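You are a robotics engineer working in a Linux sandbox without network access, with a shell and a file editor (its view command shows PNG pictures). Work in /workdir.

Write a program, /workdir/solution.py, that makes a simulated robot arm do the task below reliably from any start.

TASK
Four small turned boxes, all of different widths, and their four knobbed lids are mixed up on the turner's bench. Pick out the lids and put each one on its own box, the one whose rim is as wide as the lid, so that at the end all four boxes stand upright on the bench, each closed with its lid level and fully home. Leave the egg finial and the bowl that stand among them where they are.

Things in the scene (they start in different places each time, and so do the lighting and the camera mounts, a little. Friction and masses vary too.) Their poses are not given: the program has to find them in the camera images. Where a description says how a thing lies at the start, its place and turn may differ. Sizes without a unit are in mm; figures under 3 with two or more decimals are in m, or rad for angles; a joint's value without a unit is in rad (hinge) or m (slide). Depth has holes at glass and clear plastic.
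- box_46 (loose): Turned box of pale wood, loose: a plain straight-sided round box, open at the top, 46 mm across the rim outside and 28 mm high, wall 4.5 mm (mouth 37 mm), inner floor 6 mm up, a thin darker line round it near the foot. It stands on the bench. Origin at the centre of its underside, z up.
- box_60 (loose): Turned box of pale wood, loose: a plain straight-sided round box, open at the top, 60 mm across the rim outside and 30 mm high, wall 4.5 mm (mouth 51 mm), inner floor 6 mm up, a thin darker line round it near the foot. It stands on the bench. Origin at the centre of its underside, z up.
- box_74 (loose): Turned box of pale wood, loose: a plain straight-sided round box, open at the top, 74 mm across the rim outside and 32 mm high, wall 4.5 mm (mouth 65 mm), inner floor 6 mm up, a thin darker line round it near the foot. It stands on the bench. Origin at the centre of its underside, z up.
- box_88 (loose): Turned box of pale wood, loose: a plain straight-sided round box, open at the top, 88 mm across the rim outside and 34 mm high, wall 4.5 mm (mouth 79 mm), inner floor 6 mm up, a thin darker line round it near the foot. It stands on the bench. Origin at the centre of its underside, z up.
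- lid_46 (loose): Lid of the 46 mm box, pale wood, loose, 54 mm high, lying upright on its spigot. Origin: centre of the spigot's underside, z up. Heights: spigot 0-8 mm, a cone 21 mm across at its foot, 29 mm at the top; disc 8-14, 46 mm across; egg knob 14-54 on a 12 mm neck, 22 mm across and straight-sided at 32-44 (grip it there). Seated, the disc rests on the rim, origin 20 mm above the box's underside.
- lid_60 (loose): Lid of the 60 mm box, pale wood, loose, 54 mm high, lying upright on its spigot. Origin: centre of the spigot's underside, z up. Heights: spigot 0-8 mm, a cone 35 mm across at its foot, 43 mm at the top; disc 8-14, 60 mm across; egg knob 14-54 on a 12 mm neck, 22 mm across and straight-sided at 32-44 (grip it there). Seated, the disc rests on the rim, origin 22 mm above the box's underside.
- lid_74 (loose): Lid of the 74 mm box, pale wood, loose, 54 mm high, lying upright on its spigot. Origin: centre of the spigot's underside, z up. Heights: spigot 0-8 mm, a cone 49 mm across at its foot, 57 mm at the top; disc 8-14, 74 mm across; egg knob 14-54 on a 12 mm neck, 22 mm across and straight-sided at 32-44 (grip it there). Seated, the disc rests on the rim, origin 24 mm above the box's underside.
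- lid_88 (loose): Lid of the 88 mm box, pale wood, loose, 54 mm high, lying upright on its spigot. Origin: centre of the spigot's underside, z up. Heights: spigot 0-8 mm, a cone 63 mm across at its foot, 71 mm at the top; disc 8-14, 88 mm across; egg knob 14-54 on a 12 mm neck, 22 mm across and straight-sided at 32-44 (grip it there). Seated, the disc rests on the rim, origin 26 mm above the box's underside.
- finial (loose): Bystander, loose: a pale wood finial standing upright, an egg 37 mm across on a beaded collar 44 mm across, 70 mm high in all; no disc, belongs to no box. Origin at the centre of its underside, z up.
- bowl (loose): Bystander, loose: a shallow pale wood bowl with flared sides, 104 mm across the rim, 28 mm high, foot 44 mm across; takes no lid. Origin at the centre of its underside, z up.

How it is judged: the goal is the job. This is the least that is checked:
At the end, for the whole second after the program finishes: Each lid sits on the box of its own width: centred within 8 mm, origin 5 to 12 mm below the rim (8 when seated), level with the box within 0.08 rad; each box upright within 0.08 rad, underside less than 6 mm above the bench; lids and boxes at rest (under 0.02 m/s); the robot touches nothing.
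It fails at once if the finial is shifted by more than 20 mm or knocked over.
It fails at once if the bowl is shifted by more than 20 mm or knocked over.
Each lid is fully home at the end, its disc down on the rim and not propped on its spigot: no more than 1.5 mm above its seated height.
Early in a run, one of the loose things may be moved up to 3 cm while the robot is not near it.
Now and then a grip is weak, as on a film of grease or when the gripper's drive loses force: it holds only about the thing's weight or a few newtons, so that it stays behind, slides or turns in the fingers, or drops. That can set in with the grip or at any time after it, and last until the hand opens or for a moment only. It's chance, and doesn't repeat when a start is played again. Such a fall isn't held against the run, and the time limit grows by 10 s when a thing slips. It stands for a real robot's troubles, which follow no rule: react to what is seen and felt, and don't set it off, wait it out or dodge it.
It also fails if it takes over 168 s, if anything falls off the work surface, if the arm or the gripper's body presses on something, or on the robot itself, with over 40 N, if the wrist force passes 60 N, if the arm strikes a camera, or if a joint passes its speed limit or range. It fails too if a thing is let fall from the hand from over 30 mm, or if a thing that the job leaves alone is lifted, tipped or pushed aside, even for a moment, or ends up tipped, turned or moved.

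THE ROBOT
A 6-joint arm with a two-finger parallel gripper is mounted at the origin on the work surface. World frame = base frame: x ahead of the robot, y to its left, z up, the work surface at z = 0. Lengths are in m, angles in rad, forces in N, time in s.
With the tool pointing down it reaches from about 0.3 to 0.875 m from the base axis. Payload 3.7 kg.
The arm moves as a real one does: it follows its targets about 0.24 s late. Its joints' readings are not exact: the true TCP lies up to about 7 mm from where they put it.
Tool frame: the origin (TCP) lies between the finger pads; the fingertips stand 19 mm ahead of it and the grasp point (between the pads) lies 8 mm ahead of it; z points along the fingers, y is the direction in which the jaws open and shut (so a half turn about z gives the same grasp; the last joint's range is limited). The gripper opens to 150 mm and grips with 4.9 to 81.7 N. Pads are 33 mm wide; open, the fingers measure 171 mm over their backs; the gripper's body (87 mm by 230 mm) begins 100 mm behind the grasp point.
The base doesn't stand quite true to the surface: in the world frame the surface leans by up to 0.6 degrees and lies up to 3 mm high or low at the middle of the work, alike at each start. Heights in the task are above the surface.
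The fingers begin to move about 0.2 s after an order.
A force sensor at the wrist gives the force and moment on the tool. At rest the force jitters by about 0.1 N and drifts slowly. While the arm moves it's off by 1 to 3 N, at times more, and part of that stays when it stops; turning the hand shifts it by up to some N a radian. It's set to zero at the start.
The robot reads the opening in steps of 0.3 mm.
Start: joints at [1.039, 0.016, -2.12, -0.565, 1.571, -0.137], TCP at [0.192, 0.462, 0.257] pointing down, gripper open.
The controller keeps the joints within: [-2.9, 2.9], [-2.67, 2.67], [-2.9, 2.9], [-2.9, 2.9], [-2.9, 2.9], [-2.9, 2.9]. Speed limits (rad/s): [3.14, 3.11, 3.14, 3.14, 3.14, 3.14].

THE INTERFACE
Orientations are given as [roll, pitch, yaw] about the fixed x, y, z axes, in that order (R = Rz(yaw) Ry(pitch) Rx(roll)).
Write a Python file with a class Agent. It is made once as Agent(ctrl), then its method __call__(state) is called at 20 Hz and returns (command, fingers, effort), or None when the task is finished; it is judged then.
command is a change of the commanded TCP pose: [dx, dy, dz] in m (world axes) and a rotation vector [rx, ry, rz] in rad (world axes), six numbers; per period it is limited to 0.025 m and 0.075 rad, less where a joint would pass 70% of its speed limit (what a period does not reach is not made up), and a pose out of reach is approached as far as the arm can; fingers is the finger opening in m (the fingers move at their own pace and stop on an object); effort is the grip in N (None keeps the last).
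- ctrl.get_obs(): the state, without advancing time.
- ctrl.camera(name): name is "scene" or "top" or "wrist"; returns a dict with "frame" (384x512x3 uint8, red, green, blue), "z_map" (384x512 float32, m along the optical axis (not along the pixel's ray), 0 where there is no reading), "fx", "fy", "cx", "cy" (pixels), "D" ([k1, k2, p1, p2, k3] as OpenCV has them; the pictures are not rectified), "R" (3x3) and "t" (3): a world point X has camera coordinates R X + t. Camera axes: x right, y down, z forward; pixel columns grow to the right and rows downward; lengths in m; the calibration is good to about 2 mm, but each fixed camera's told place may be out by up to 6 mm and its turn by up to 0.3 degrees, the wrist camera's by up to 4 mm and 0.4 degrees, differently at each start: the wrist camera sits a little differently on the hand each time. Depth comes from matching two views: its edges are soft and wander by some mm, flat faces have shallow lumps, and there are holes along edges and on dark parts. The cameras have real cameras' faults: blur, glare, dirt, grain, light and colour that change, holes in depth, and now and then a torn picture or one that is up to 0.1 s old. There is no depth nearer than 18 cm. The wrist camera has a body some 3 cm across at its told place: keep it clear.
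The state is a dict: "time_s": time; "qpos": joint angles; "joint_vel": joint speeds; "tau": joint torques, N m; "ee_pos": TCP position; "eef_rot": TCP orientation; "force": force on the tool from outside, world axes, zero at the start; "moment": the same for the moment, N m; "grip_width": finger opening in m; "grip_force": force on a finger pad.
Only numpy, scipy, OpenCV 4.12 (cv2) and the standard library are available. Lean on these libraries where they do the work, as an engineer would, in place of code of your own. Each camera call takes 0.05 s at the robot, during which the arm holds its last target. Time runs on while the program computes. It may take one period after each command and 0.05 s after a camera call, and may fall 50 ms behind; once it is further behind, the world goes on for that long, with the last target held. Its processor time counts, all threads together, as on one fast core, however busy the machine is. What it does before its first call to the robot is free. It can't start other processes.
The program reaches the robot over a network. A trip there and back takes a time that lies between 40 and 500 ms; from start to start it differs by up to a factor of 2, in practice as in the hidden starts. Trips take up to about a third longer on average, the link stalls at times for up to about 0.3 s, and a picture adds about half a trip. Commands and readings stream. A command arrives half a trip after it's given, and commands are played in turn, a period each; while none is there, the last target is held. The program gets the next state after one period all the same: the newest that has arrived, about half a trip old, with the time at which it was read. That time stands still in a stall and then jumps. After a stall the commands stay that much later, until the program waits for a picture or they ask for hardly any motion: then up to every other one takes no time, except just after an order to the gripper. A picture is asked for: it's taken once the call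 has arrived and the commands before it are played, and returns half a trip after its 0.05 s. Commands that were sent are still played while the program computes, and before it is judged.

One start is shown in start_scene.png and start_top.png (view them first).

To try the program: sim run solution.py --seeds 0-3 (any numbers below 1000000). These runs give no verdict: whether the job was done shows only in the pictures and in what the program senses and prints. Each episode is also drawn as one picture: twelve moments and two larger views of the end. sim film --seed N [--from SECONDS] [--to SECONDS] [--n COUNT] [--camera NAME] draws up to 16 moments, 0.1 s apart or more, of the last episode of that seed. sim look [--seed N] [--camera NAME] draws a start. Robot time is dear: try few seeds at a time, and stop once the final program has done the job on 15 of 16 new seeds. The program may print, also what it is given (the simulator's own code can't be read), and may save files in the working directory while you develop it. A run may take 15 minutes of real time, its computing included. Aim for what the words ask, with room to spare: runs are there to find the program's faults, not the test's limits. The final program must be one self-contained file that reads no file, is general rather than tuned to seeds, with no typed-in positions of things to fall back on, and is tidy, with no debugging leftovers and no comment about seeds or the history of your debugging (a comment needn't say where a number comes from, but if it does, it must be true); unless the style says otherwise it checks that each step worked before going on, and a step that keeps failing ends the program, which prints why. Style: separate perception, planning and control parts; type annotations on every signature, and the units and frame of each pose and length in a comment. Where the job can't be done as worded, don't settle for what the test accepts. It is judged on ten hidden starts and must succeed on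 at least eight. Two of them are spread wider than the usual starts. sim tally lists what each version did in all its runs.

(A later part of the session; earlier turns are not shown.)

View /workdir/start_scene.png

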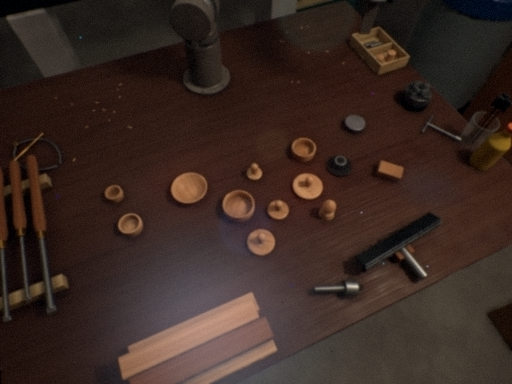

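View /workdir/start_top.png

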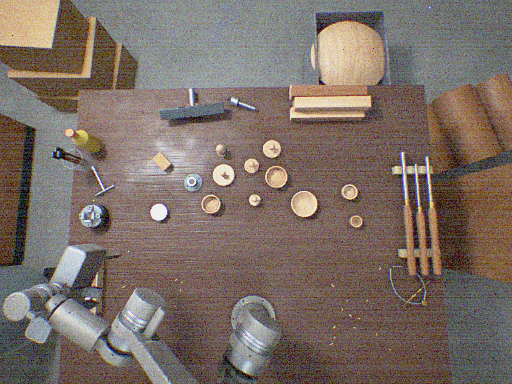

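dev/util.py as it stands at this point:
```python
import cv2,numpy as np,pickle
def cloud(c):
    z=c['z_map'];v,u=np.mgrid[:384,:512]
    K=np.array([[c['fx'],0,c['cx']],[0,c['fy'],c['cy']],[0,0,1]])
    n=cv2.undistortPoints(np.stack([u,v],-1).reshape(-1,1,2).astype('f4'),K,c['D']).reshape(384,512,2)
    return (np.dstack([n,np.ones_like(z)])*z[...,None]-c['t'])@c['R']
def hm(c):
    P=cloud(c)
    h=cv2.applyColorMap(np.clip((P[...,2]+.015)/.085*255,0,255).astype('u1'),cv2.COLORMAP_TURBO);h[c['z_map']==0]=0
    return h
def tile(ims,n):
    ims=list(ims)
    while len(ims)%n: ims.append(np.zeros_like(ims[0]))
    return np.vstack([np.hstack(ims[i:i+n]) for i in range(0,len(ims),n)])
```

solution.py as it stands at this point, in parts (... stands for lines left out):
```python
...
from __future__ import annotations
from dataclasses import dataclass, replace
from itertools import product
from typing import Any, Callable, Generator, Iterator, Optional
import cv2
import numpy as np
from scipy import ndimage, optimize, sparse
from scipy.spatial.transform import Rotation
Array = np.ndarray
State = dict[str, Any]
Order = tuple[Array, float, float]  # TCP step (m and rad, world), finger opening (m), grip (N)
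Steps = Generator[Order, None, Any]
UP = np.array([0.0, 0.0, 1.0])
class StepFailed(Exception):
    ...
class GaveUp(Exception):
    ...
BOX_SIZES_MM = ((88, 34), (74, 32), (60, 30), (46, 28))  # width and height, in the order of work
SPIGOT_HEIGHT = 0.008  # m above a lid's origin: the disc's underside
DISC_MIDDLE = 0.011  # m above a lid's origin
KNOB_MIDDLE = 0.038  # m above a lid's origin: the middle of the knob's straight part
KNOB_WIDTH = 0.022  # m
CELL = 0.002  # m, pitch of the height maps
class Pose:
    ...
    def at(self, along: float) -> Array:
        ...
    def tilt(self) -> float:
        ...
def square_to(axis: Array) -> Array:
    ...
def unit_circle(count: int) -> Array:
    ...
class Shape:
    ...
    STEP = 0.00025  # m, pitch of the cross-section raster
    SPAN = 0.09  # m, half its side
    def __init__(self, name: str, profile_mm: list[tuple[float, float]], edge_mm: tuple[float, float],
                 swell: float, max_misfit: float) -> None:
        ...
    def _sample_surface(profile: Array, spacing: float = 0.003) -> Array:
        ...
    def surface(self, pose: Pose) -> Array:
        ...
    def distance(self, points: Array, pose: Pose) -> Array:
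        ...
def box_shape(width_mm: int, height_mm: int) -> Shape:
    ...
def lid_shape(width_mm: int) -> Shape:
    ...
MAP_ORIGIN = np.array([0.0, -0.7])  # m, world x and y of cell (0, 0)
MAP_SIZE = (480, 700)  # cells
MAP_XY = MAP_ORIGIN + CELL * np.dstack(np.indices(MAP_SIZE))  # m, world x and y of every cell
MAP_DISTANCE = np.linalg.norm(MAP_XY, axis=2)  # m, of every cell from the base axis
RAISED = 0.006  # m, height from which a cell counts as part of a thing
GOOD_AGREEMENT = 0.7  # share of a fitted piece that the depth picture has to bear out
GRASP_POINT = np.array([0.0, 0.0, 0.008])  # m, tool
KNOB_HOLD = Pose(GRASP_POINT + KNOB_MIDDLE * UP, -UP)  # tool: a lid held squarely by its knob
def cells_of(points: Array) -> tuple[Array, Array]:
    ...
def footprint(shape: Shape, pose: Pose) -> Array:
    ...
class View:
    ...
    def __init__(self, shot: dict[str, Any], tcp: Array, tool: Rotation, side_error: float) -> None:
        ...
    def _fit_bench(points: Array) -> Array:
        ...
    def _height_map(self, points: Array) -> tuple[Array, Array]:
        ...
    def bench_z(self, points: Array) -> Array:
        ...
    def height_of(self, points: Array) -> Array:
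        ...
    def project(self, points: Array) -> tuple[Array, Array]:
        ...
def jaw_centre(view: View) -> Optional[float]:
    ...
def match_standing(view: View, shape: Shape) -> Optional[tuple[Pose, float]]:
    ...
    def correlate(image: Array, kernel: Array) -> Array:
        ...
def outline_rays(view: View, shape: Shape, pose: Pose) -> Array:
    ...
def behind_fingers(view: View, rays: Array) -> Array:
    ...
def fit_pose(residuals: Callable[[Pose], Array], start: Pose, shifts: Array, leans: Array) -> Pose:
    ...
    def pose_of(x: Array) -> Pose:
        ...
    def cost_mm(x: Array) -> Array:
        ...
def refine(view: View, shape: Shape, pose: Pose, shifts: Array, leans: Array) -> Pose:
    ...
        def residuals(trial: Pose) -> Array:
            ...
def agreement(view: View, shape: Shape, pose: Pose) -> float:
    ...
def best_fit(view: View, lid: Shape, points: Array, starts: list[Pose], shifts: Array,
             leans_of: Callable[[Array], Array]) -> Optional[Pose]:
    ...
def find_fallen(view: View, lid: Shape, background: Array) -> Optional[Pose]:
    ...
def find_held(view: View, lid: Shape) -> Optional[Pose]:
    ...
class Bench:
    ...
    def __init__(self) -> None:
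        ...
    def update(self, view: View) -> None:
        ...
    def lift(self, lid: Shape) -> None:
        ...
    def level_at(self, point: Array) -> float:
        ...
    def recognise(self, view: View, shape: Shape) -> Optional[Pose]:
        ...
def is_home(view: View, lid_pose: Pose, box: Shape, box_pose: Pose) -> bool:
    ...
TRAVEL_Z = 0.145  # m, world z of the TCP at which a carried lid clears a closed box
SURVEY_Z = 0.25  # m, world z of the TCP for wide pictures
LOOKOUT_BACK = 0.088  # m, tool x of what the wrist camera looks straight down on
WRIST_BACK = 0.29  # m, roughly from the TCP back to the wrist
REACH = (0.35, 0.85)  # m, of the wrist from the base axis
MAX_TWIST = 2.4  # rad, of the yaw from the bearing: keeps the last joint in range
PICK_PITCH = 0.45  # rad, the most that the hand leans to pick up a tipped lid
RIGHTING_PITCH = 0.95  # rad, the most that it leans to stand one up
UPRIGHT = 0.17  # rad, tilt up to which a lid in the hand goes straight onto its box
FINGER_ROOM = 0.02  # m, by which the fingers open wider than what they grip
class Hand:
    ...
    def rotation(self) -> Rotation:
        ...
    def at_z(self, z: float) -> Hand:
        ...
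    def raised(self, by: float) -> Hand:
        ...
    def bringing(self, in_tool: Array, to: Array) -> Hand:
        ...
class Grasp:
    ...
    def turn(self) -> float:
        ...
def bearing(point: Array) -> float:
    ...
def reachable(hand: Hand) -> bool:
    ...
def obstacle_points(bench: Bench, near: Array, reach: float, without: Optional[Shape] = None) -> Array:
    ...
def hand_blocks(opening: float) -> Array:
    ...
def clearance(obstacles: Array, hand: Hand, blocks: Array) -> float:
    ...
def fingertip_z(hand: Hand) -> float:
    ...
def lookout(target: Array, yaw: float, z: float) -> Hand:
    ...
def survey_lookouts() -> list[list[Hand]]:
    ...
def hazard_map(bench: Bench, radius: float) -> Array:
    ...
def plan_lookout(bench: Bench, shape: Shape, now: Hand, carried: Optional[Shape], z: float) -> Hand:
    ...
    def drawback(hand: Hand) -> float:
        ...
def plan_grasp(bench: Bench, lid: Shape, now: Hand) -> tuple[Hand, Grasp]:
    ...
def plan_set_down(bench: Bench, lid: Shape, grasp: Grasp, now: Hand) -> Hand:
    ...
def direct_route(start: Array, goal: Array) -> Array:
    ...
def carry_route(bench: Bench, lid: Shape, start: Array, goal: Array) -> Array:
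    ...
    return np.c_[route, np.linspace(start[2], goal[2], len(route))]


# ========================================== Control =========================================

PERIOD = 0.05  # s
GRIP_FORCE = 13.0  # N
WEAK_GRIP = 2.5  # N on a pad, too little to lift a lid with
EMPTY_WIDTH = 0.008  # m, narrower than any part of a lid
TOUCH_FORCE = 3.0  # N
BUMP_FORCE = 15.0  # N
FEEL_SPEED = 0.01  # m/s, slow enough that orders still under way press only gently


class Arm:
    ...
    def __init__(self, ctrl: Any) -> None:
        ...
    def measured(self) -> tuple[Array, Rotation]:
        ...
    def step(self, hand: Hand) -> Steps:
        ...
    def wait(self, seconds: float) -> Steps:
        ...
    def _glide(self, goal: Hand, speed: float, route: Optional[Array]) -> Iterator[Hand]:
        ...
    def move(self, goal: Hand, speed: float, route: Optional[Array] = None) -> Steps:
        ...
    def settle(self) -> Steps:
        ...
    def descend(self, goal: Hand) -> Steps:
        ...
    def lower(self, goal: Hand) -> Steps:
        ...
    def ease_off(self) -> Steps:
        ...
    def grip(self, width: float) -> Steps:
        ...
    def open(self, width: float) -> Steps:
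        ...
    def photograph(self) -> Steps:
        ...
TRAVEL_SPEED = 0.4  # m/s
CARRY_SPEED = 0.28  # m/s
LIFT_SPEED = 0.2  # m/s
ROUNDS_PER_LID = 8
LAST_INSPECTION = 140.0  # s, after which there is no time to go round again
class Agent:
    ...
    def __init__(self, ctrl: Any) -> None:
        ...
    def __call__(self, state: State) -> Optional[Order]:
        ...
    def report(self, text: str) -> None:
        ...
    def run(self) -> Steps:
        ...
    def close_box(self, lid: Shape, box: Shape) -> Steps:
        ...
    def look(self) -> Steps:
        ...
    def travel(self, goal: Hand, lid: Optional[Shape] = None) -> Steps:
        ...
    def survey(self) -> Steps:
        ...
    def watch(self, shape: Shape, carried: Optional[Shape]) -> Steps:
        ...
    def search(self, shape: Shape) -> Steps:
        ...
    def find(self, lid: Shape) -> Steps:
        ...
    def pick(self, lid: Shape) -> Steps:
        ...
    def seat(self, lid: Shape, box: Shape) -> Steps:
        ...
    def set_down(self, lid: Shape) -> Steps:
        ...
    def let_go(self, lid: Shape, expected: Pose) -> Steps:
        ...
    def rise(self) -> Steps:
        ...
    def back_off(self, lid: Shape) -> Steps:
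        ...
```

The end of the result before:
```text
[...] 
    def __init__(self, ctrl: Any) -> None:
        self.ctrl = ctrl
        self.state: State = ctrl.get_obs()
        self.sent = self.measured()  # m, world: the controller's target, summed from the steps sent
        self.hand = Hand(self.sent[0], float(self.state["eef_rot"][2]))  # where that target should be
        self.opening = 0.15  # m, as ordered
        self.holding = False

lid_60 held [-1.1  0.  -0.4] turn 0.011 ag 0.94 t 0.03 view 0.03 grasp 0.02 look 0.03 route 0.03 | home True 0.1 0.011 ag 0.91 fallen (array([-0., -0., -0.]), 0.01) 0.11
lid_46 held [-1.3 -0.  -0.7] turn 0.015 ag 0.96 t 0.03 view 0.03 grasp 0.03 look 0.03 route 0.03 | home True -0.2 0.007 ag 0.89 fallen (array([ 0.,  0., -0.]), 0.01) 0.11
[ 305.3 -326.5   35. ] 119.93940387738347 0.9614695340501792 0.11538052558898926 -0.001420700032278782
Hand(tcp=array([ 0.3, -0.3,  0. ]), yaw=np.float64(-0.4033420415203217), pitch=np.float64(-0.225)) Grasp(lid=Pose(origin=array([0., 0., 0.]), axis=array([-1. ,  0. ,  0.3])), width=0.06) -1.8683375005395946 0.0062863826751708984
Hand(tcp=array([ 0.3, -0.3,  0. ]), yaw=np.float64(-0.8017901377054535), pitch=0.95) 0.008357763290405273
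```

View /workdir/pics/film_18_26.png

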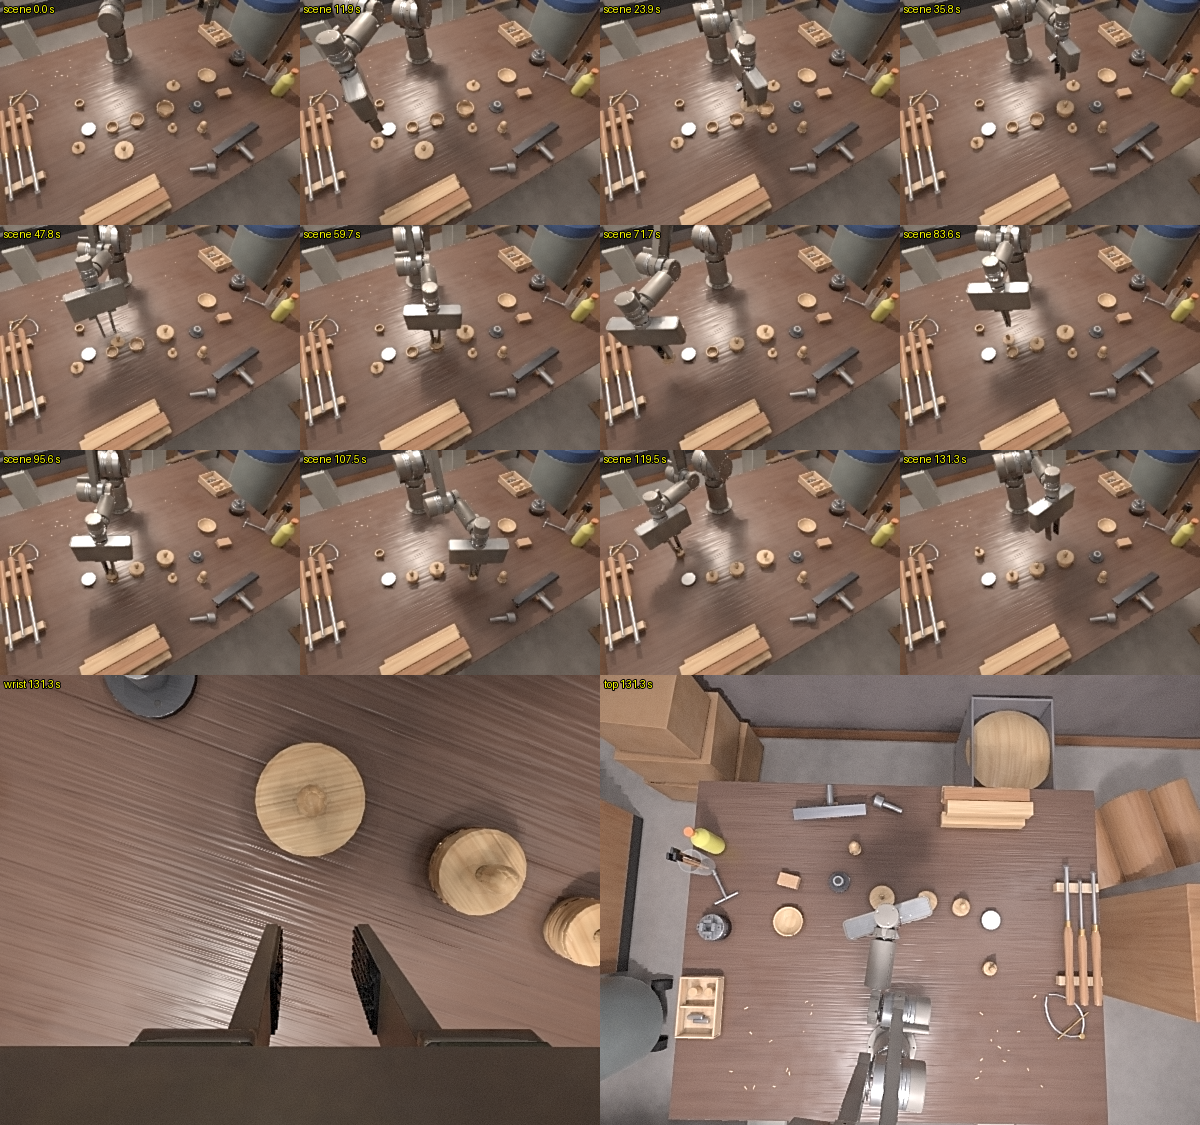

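```bash
cd /workdir; sed -i 's/# N on a pad, too little to lift a lid with/# N on a pad, below which a fresh grip is not trusted/' solution.py; sim run solution.py --seeds 100-103
```

```text
seed 100: ran (112.77 s, 4.22 s of it while the program computed)
  peaks (forces smoothed over 0.04 s; joint_speed as a share of its limit): {'wrist_N': 18.55, 'joint_speed': 0.3}
  printed:
    111.3 s: all four boxes are closed
seed 101: ran (109.65 s, 4.33 s of it while the program computed)
  peaks (forces smoothed over 0.04 s; joint_speed as a share of its limit): {'wrist_N': 6.63, 'joint_speed': 0.3}
  printed:
    81.8 s: lid_46: the lid slipped out of the fingers
    108.2 s: all four boxes are closed
seed 102: ran (106.14 s, 3.53 s of it while the program computed)
  peaks (forces smoothed over 0.04 s; joint_speed as a share of its limit): {'wrist_N': 7.15, 'joint_speed': 0.3}
  printed:
    104.7 s: all four boxes are closed
seed 103: ran (112.27 s, 4.25 s of it while the program computed)
  peaks (forces smoothed over 0.04 s; joint_speed as a share of its limit): {'wrist_N': 14.57, 'joint_speed': 0.29}
  printed:
    63.9 s: lid_60: the lid slipped out of the fingers
    110.8 s: all four boxes are closed
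seed 100 drawn, picture: /workdir/pics/film_22_100.png
seed 101 drawn, picture: /workdir/pics/film_22_101.png
seed 102 drawn, picture: /workdir/pics/film_22_102.png
seed 103 drawn, picture: /workdir/pics/film_22_103.png
4 run
```

```bash
cd /workdir; cat > dev/ends.py <<'E'
import sys,glob,cv2,numpy as np
rows=[]
for s in sys.argv[1:]:
    im=cv2.imread(sorted(glob.glob('/workdir/pics/film_*_%s.png'%s))[-1])
    z=lambda a:cv2.resize(a,(600,450),interpolation=cv2.INTER_CUBIC)
    r=np.hstack([z(im[30:195,40:260]),z(im[480:645,940:1160]),z(im[770:1040,720:1080])]);cv2.putText(r,s,(5,30),0,1,(0,255,255),2);rows.append(r)
cv2.imwrite('/workdir/pics/ends.png',np.vstack(rows))
E
python3 dev/ends.py 100 101 102 103
```

View /workdir/pics/ends.png

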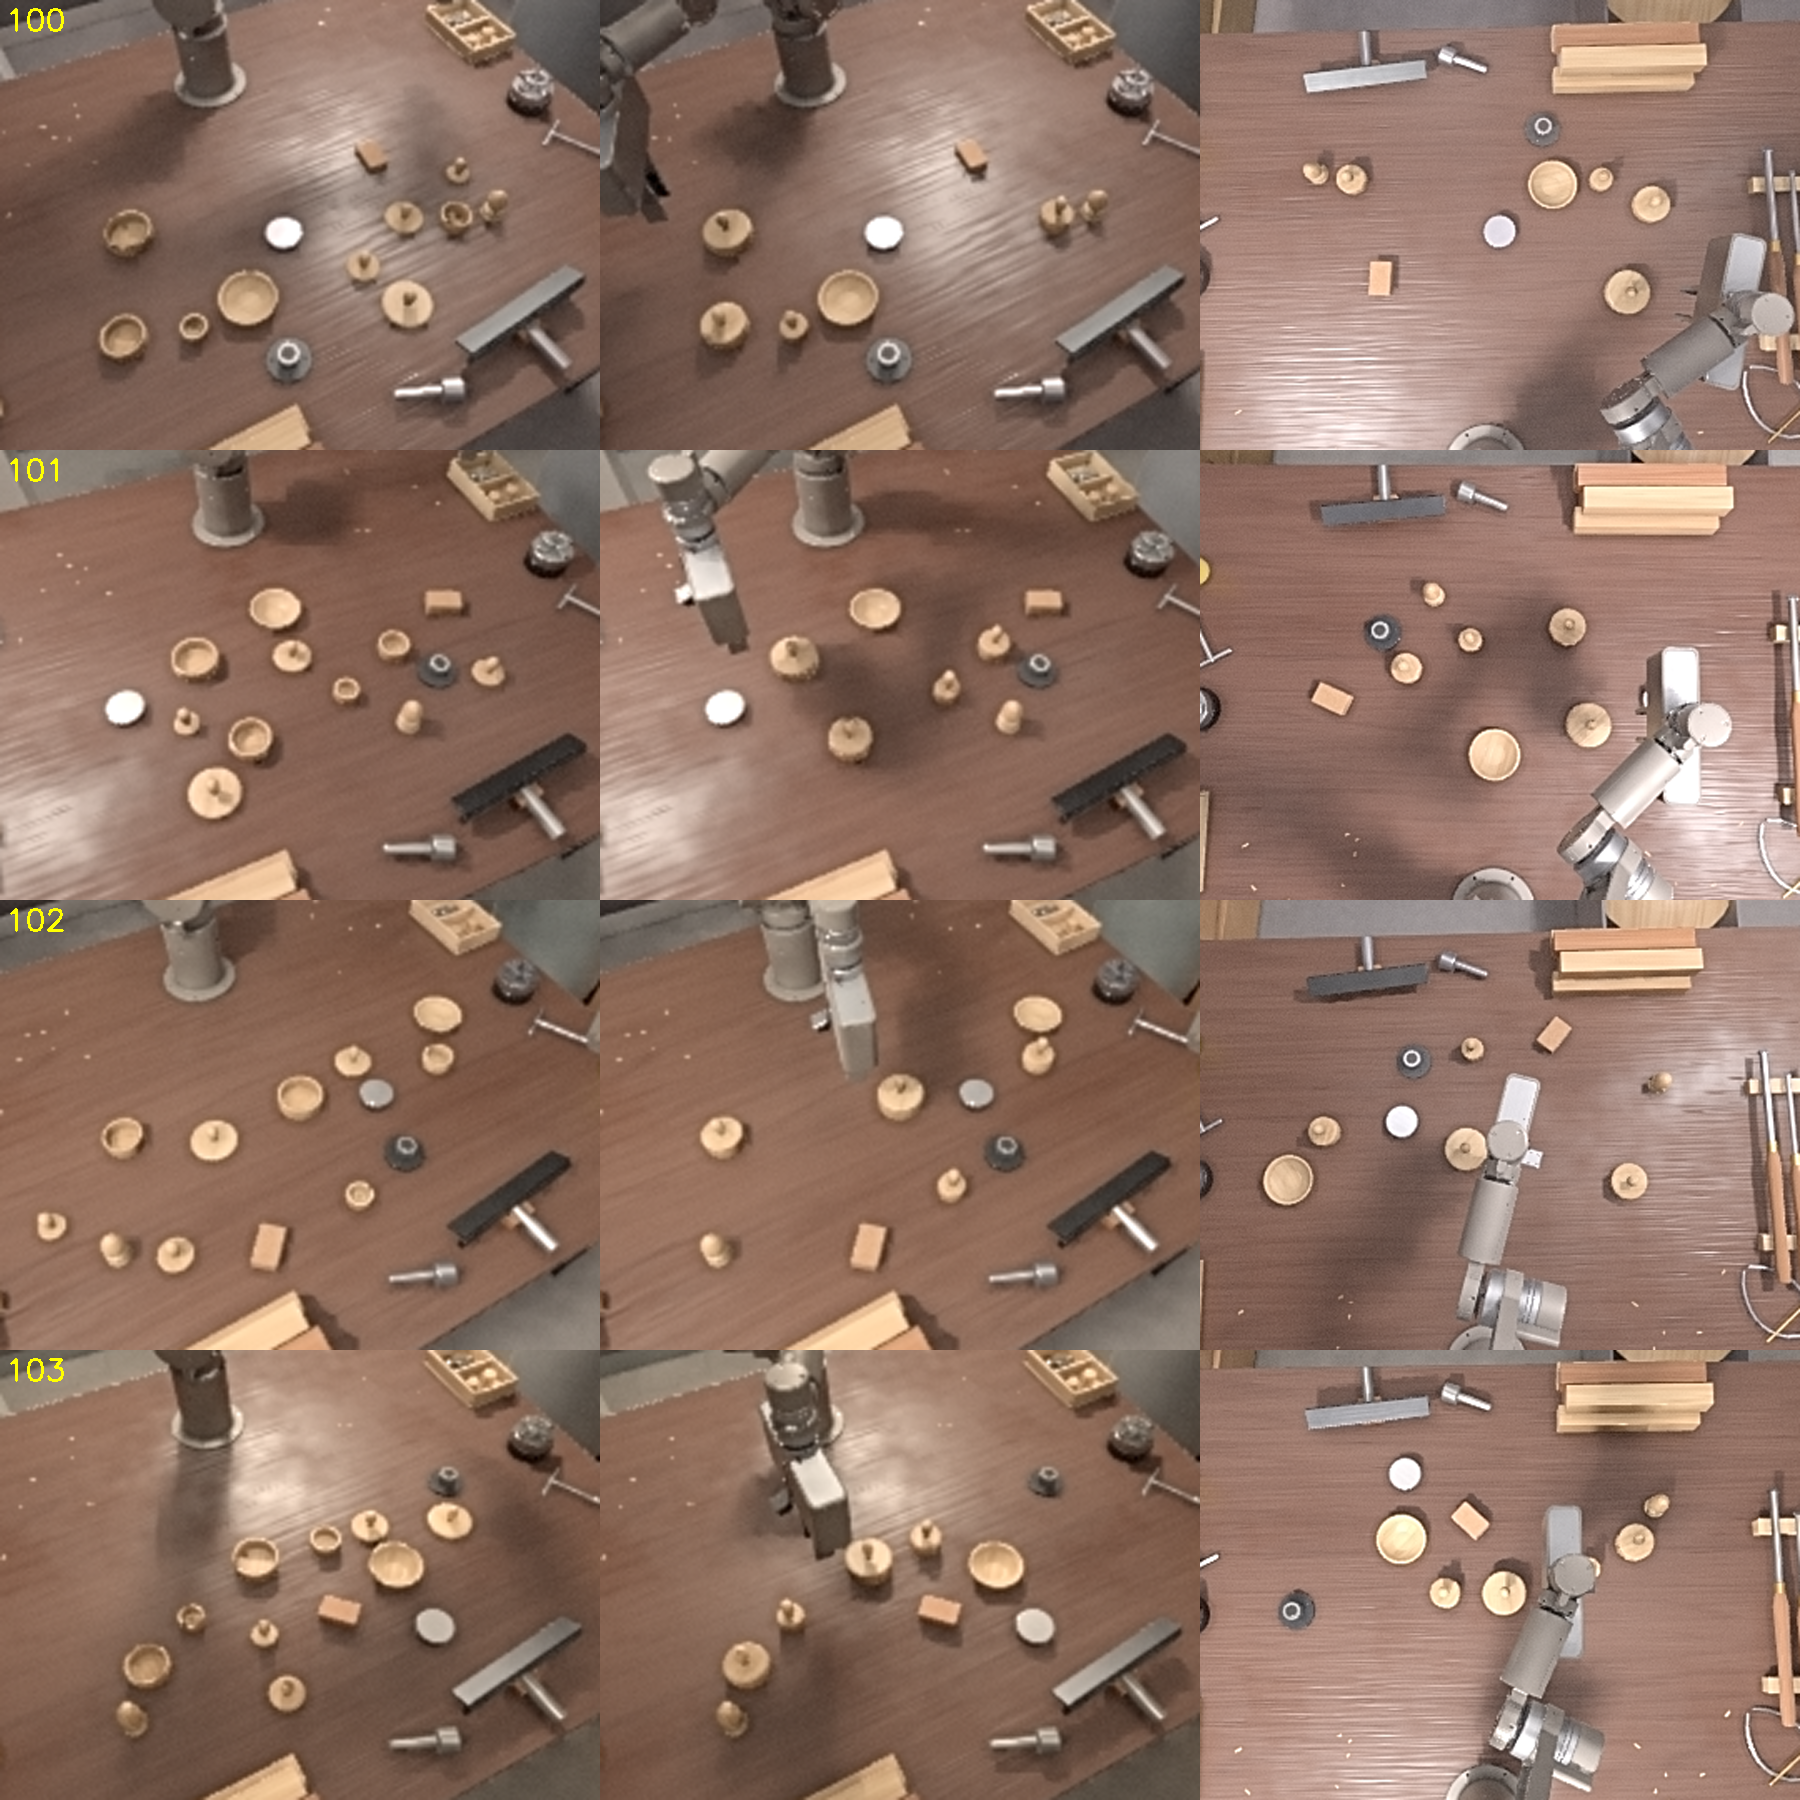

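```bash
cd /workdir; sim film --seed 103 --from 62.2 --to 64.4 --n 12 --camera wrist; cd dev; python3 -c "
from util import *
np.set_printoptions(precision=1,suppress=True,linewidth=200)
log,pics=pickle.load(open('../data/r25.pkl','rb'))
for st,p,o in log:
  if 80.2<st['time_s']<81.4: print('%.2f'%st['time_s'],st['ee_pos']*1e3,st['force'],'%.4f %.1f'%(st['grip_width'],st['grip_force']))
"; ls ../pics/part*
```

```text
picture: /workdir/pics/part_2_103.png
80.22 [497.5  21.1  47.9] [ 0.4 -0.1 -0.1] 0.0420 0.0
80.26 [497.5  21.1  47.8] [ 0.3  0.3 -0.3] 0.0420 0.0
80.31 [497.5  21.1  47.8] [ 0.2  0.4 -0.2] 0.0420 0.0
80.37 [497.4  21.1  47.7] [ 0.1  0.2 -0.2] 0.0381 0.0
80.42 [497.4  21.1  47.7] [ 0.4  0.1 -0.1] 0.0298 0.0
80.46 [497.4  21.1  47.7] [ 0.3 -0.   0.1] 0.0241 0.0
80.50 [497.4  21.1  47.7] [0.3 0.2 0.3] 0.0212 13.0
80.55 [497.4  21.1  47.7] [0.4 0.2 0.5] 0.0212 13.0
80.62 [497.4  21.1  47.7] [0.4 0.2 0.8] 0.0212 13.0
80.67 [497.4  21.1  47.7] [0.4 0.2 0. ] 0.0215 7.2
80.71 [497.4  21.1  47.6] [0.6 0.1 0.1] 0.0215 4.3
80.76 [497.4  21.1  47.6] [0.5 0.2 0. ] 0.0218 3.7
80.81 [497.4  21.1  47.6] [0.6 0.1 0.2] 0.0218 3.6
80.86 [497.4  21.1  47.6] [0.4 0.  0.1] 0.0218 3.6
80.91 [497.4  21.1  47.6] [0.5 0.2 0.4] 0.0218 3.6
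80.97 [497.4  21.1  47.6] [0.4 0.3 0.1] 0.0218 3.6
81.03 [497.   21.1  47.8] [ 0.7 -0.1 -0.2] 0.0215 3.6
81.06 [496.5  21.2  48.2] [ 1.  -0.1 -0.8] 0.0215 3.6
81.11 [495.8  21.3  49.9] [ 0.2  0.2 -1.5] 0.0215 3.6
81.17 [495.6  21.3  54. ] [ 0.3 -0.1 -1.5] 0.0215 3.6
81.21 [495.8  21.2  58.2] [-0.1 -0.1 -0.4] 0.0212 3.6
81.27 [496.3  21.2  65.3] [-0.3 -0.5  1.9] 0.0152 2.7
81.32 [496.6  21.2  72.3] [ 0.6 -0.2  0. ] 0.0054 0.0
81.37 [496.9  21.1  79.9] [ 0.5  0.5 -1.3] 0.0018 0.0
../pics/part_0_13.png
../pics/part_1_20.png
../pics/part_2_103.png
```

View /workdir/pics/part_2_103.png

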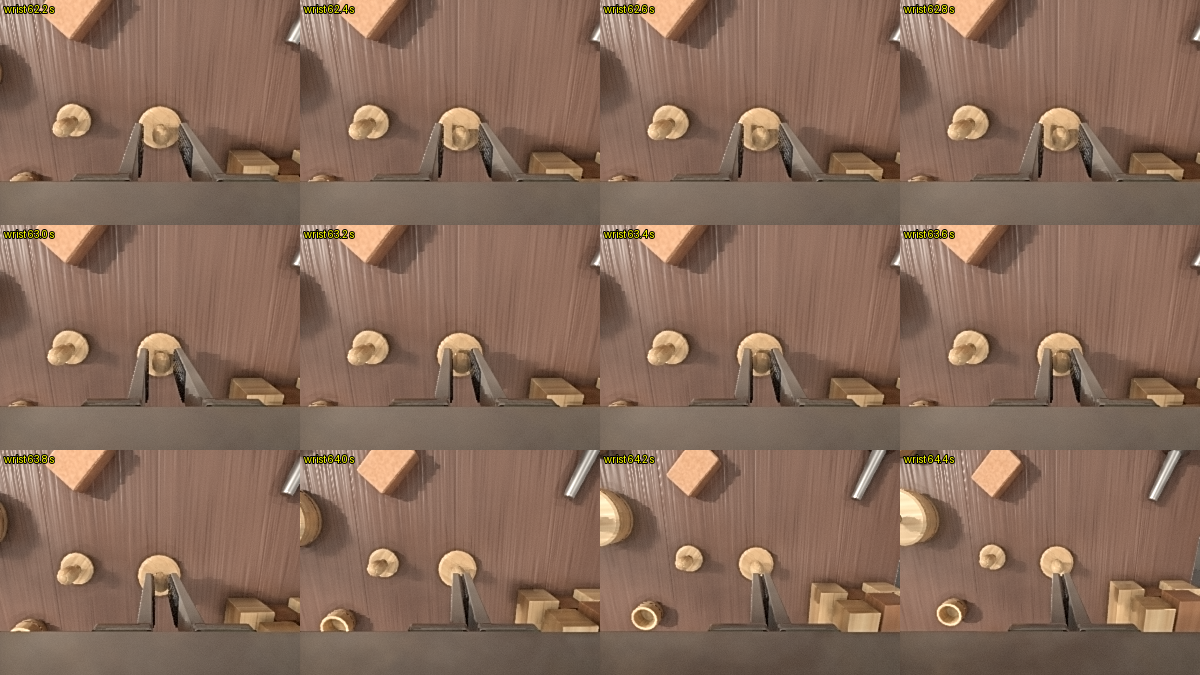

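```bash
cd /workdir; sed -i 's/^WEAK_GRIP = 2.5 /WEAK_GRIP = GRIP_FORCE \/ 2 /' solution.py; grep -n WEAK_GRIP solution.py; sim run solution.py --seeds 200-203;  python3 dev/ends.py 200 201 202 203
```

View /workdir/pics/ends.png

```text
683:WEAK_GRIP = GRIP_FORCE / 2  # N on a pad, below which a fresh grip is not trusted
787:        if abs(self.state["grip_width"] - width) > 0.005 or self.state["grip_force"] < WEAK_GRIP:
seed 200: ran (102.35 s, 3.87 s of it while the program computed)
  peaks (forces smoothed over 0.04 s; joint_speed as a share of its limit): {'wrist_N': 14.07, 'joint_speed': 0.29}
  printed:
    100.9 s: all four boxes are closed
seed 201: ran (115.96 s, 4.38 s of it while the program computed)
  peaks (forces smoothed over 0.04 s; joint_speed as a share of its limit): {'wrist_N': 15.88, 'joint_speed': 0.3}
  printed:
    61.8 s: lid_60: the lid slipped out of the fingers
    67.8 s: lid_60: the grip is no good (21 mm at 4.3 N)
    114.5 s: all four boxes are closed
seed 202: ran (103.45 s, 4.33 s of it while the program computed)
  peaks (forces smoothed over 0.04 s; joint_speed as a share of its limit): {'wrist_N': 6.3, 'joint_speed': 0.3}
  printed:
    102.0 s: all four boxes are closed
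seed 203: ran (104.8 s, 3.91 s of it while the program computed)
  peaks (forces smoothed over 0.04 s; joint_speed as a share of its limit): {'wrist_N': 6.97, 'joint_speed': 0.32}
  printed:
    103.4 s: all four boxes are closed
seed 200 drawn, picture: /workdir/pics/film_26_200.png
seed 201 drawn, picture: /workdir/pics/film_26_201.png
seed 202 drawn, picture: /workdir/pics/film_26_202.png
seed 203 drawn, picture: /workdir/pics/film_26_203.png
4 run
```

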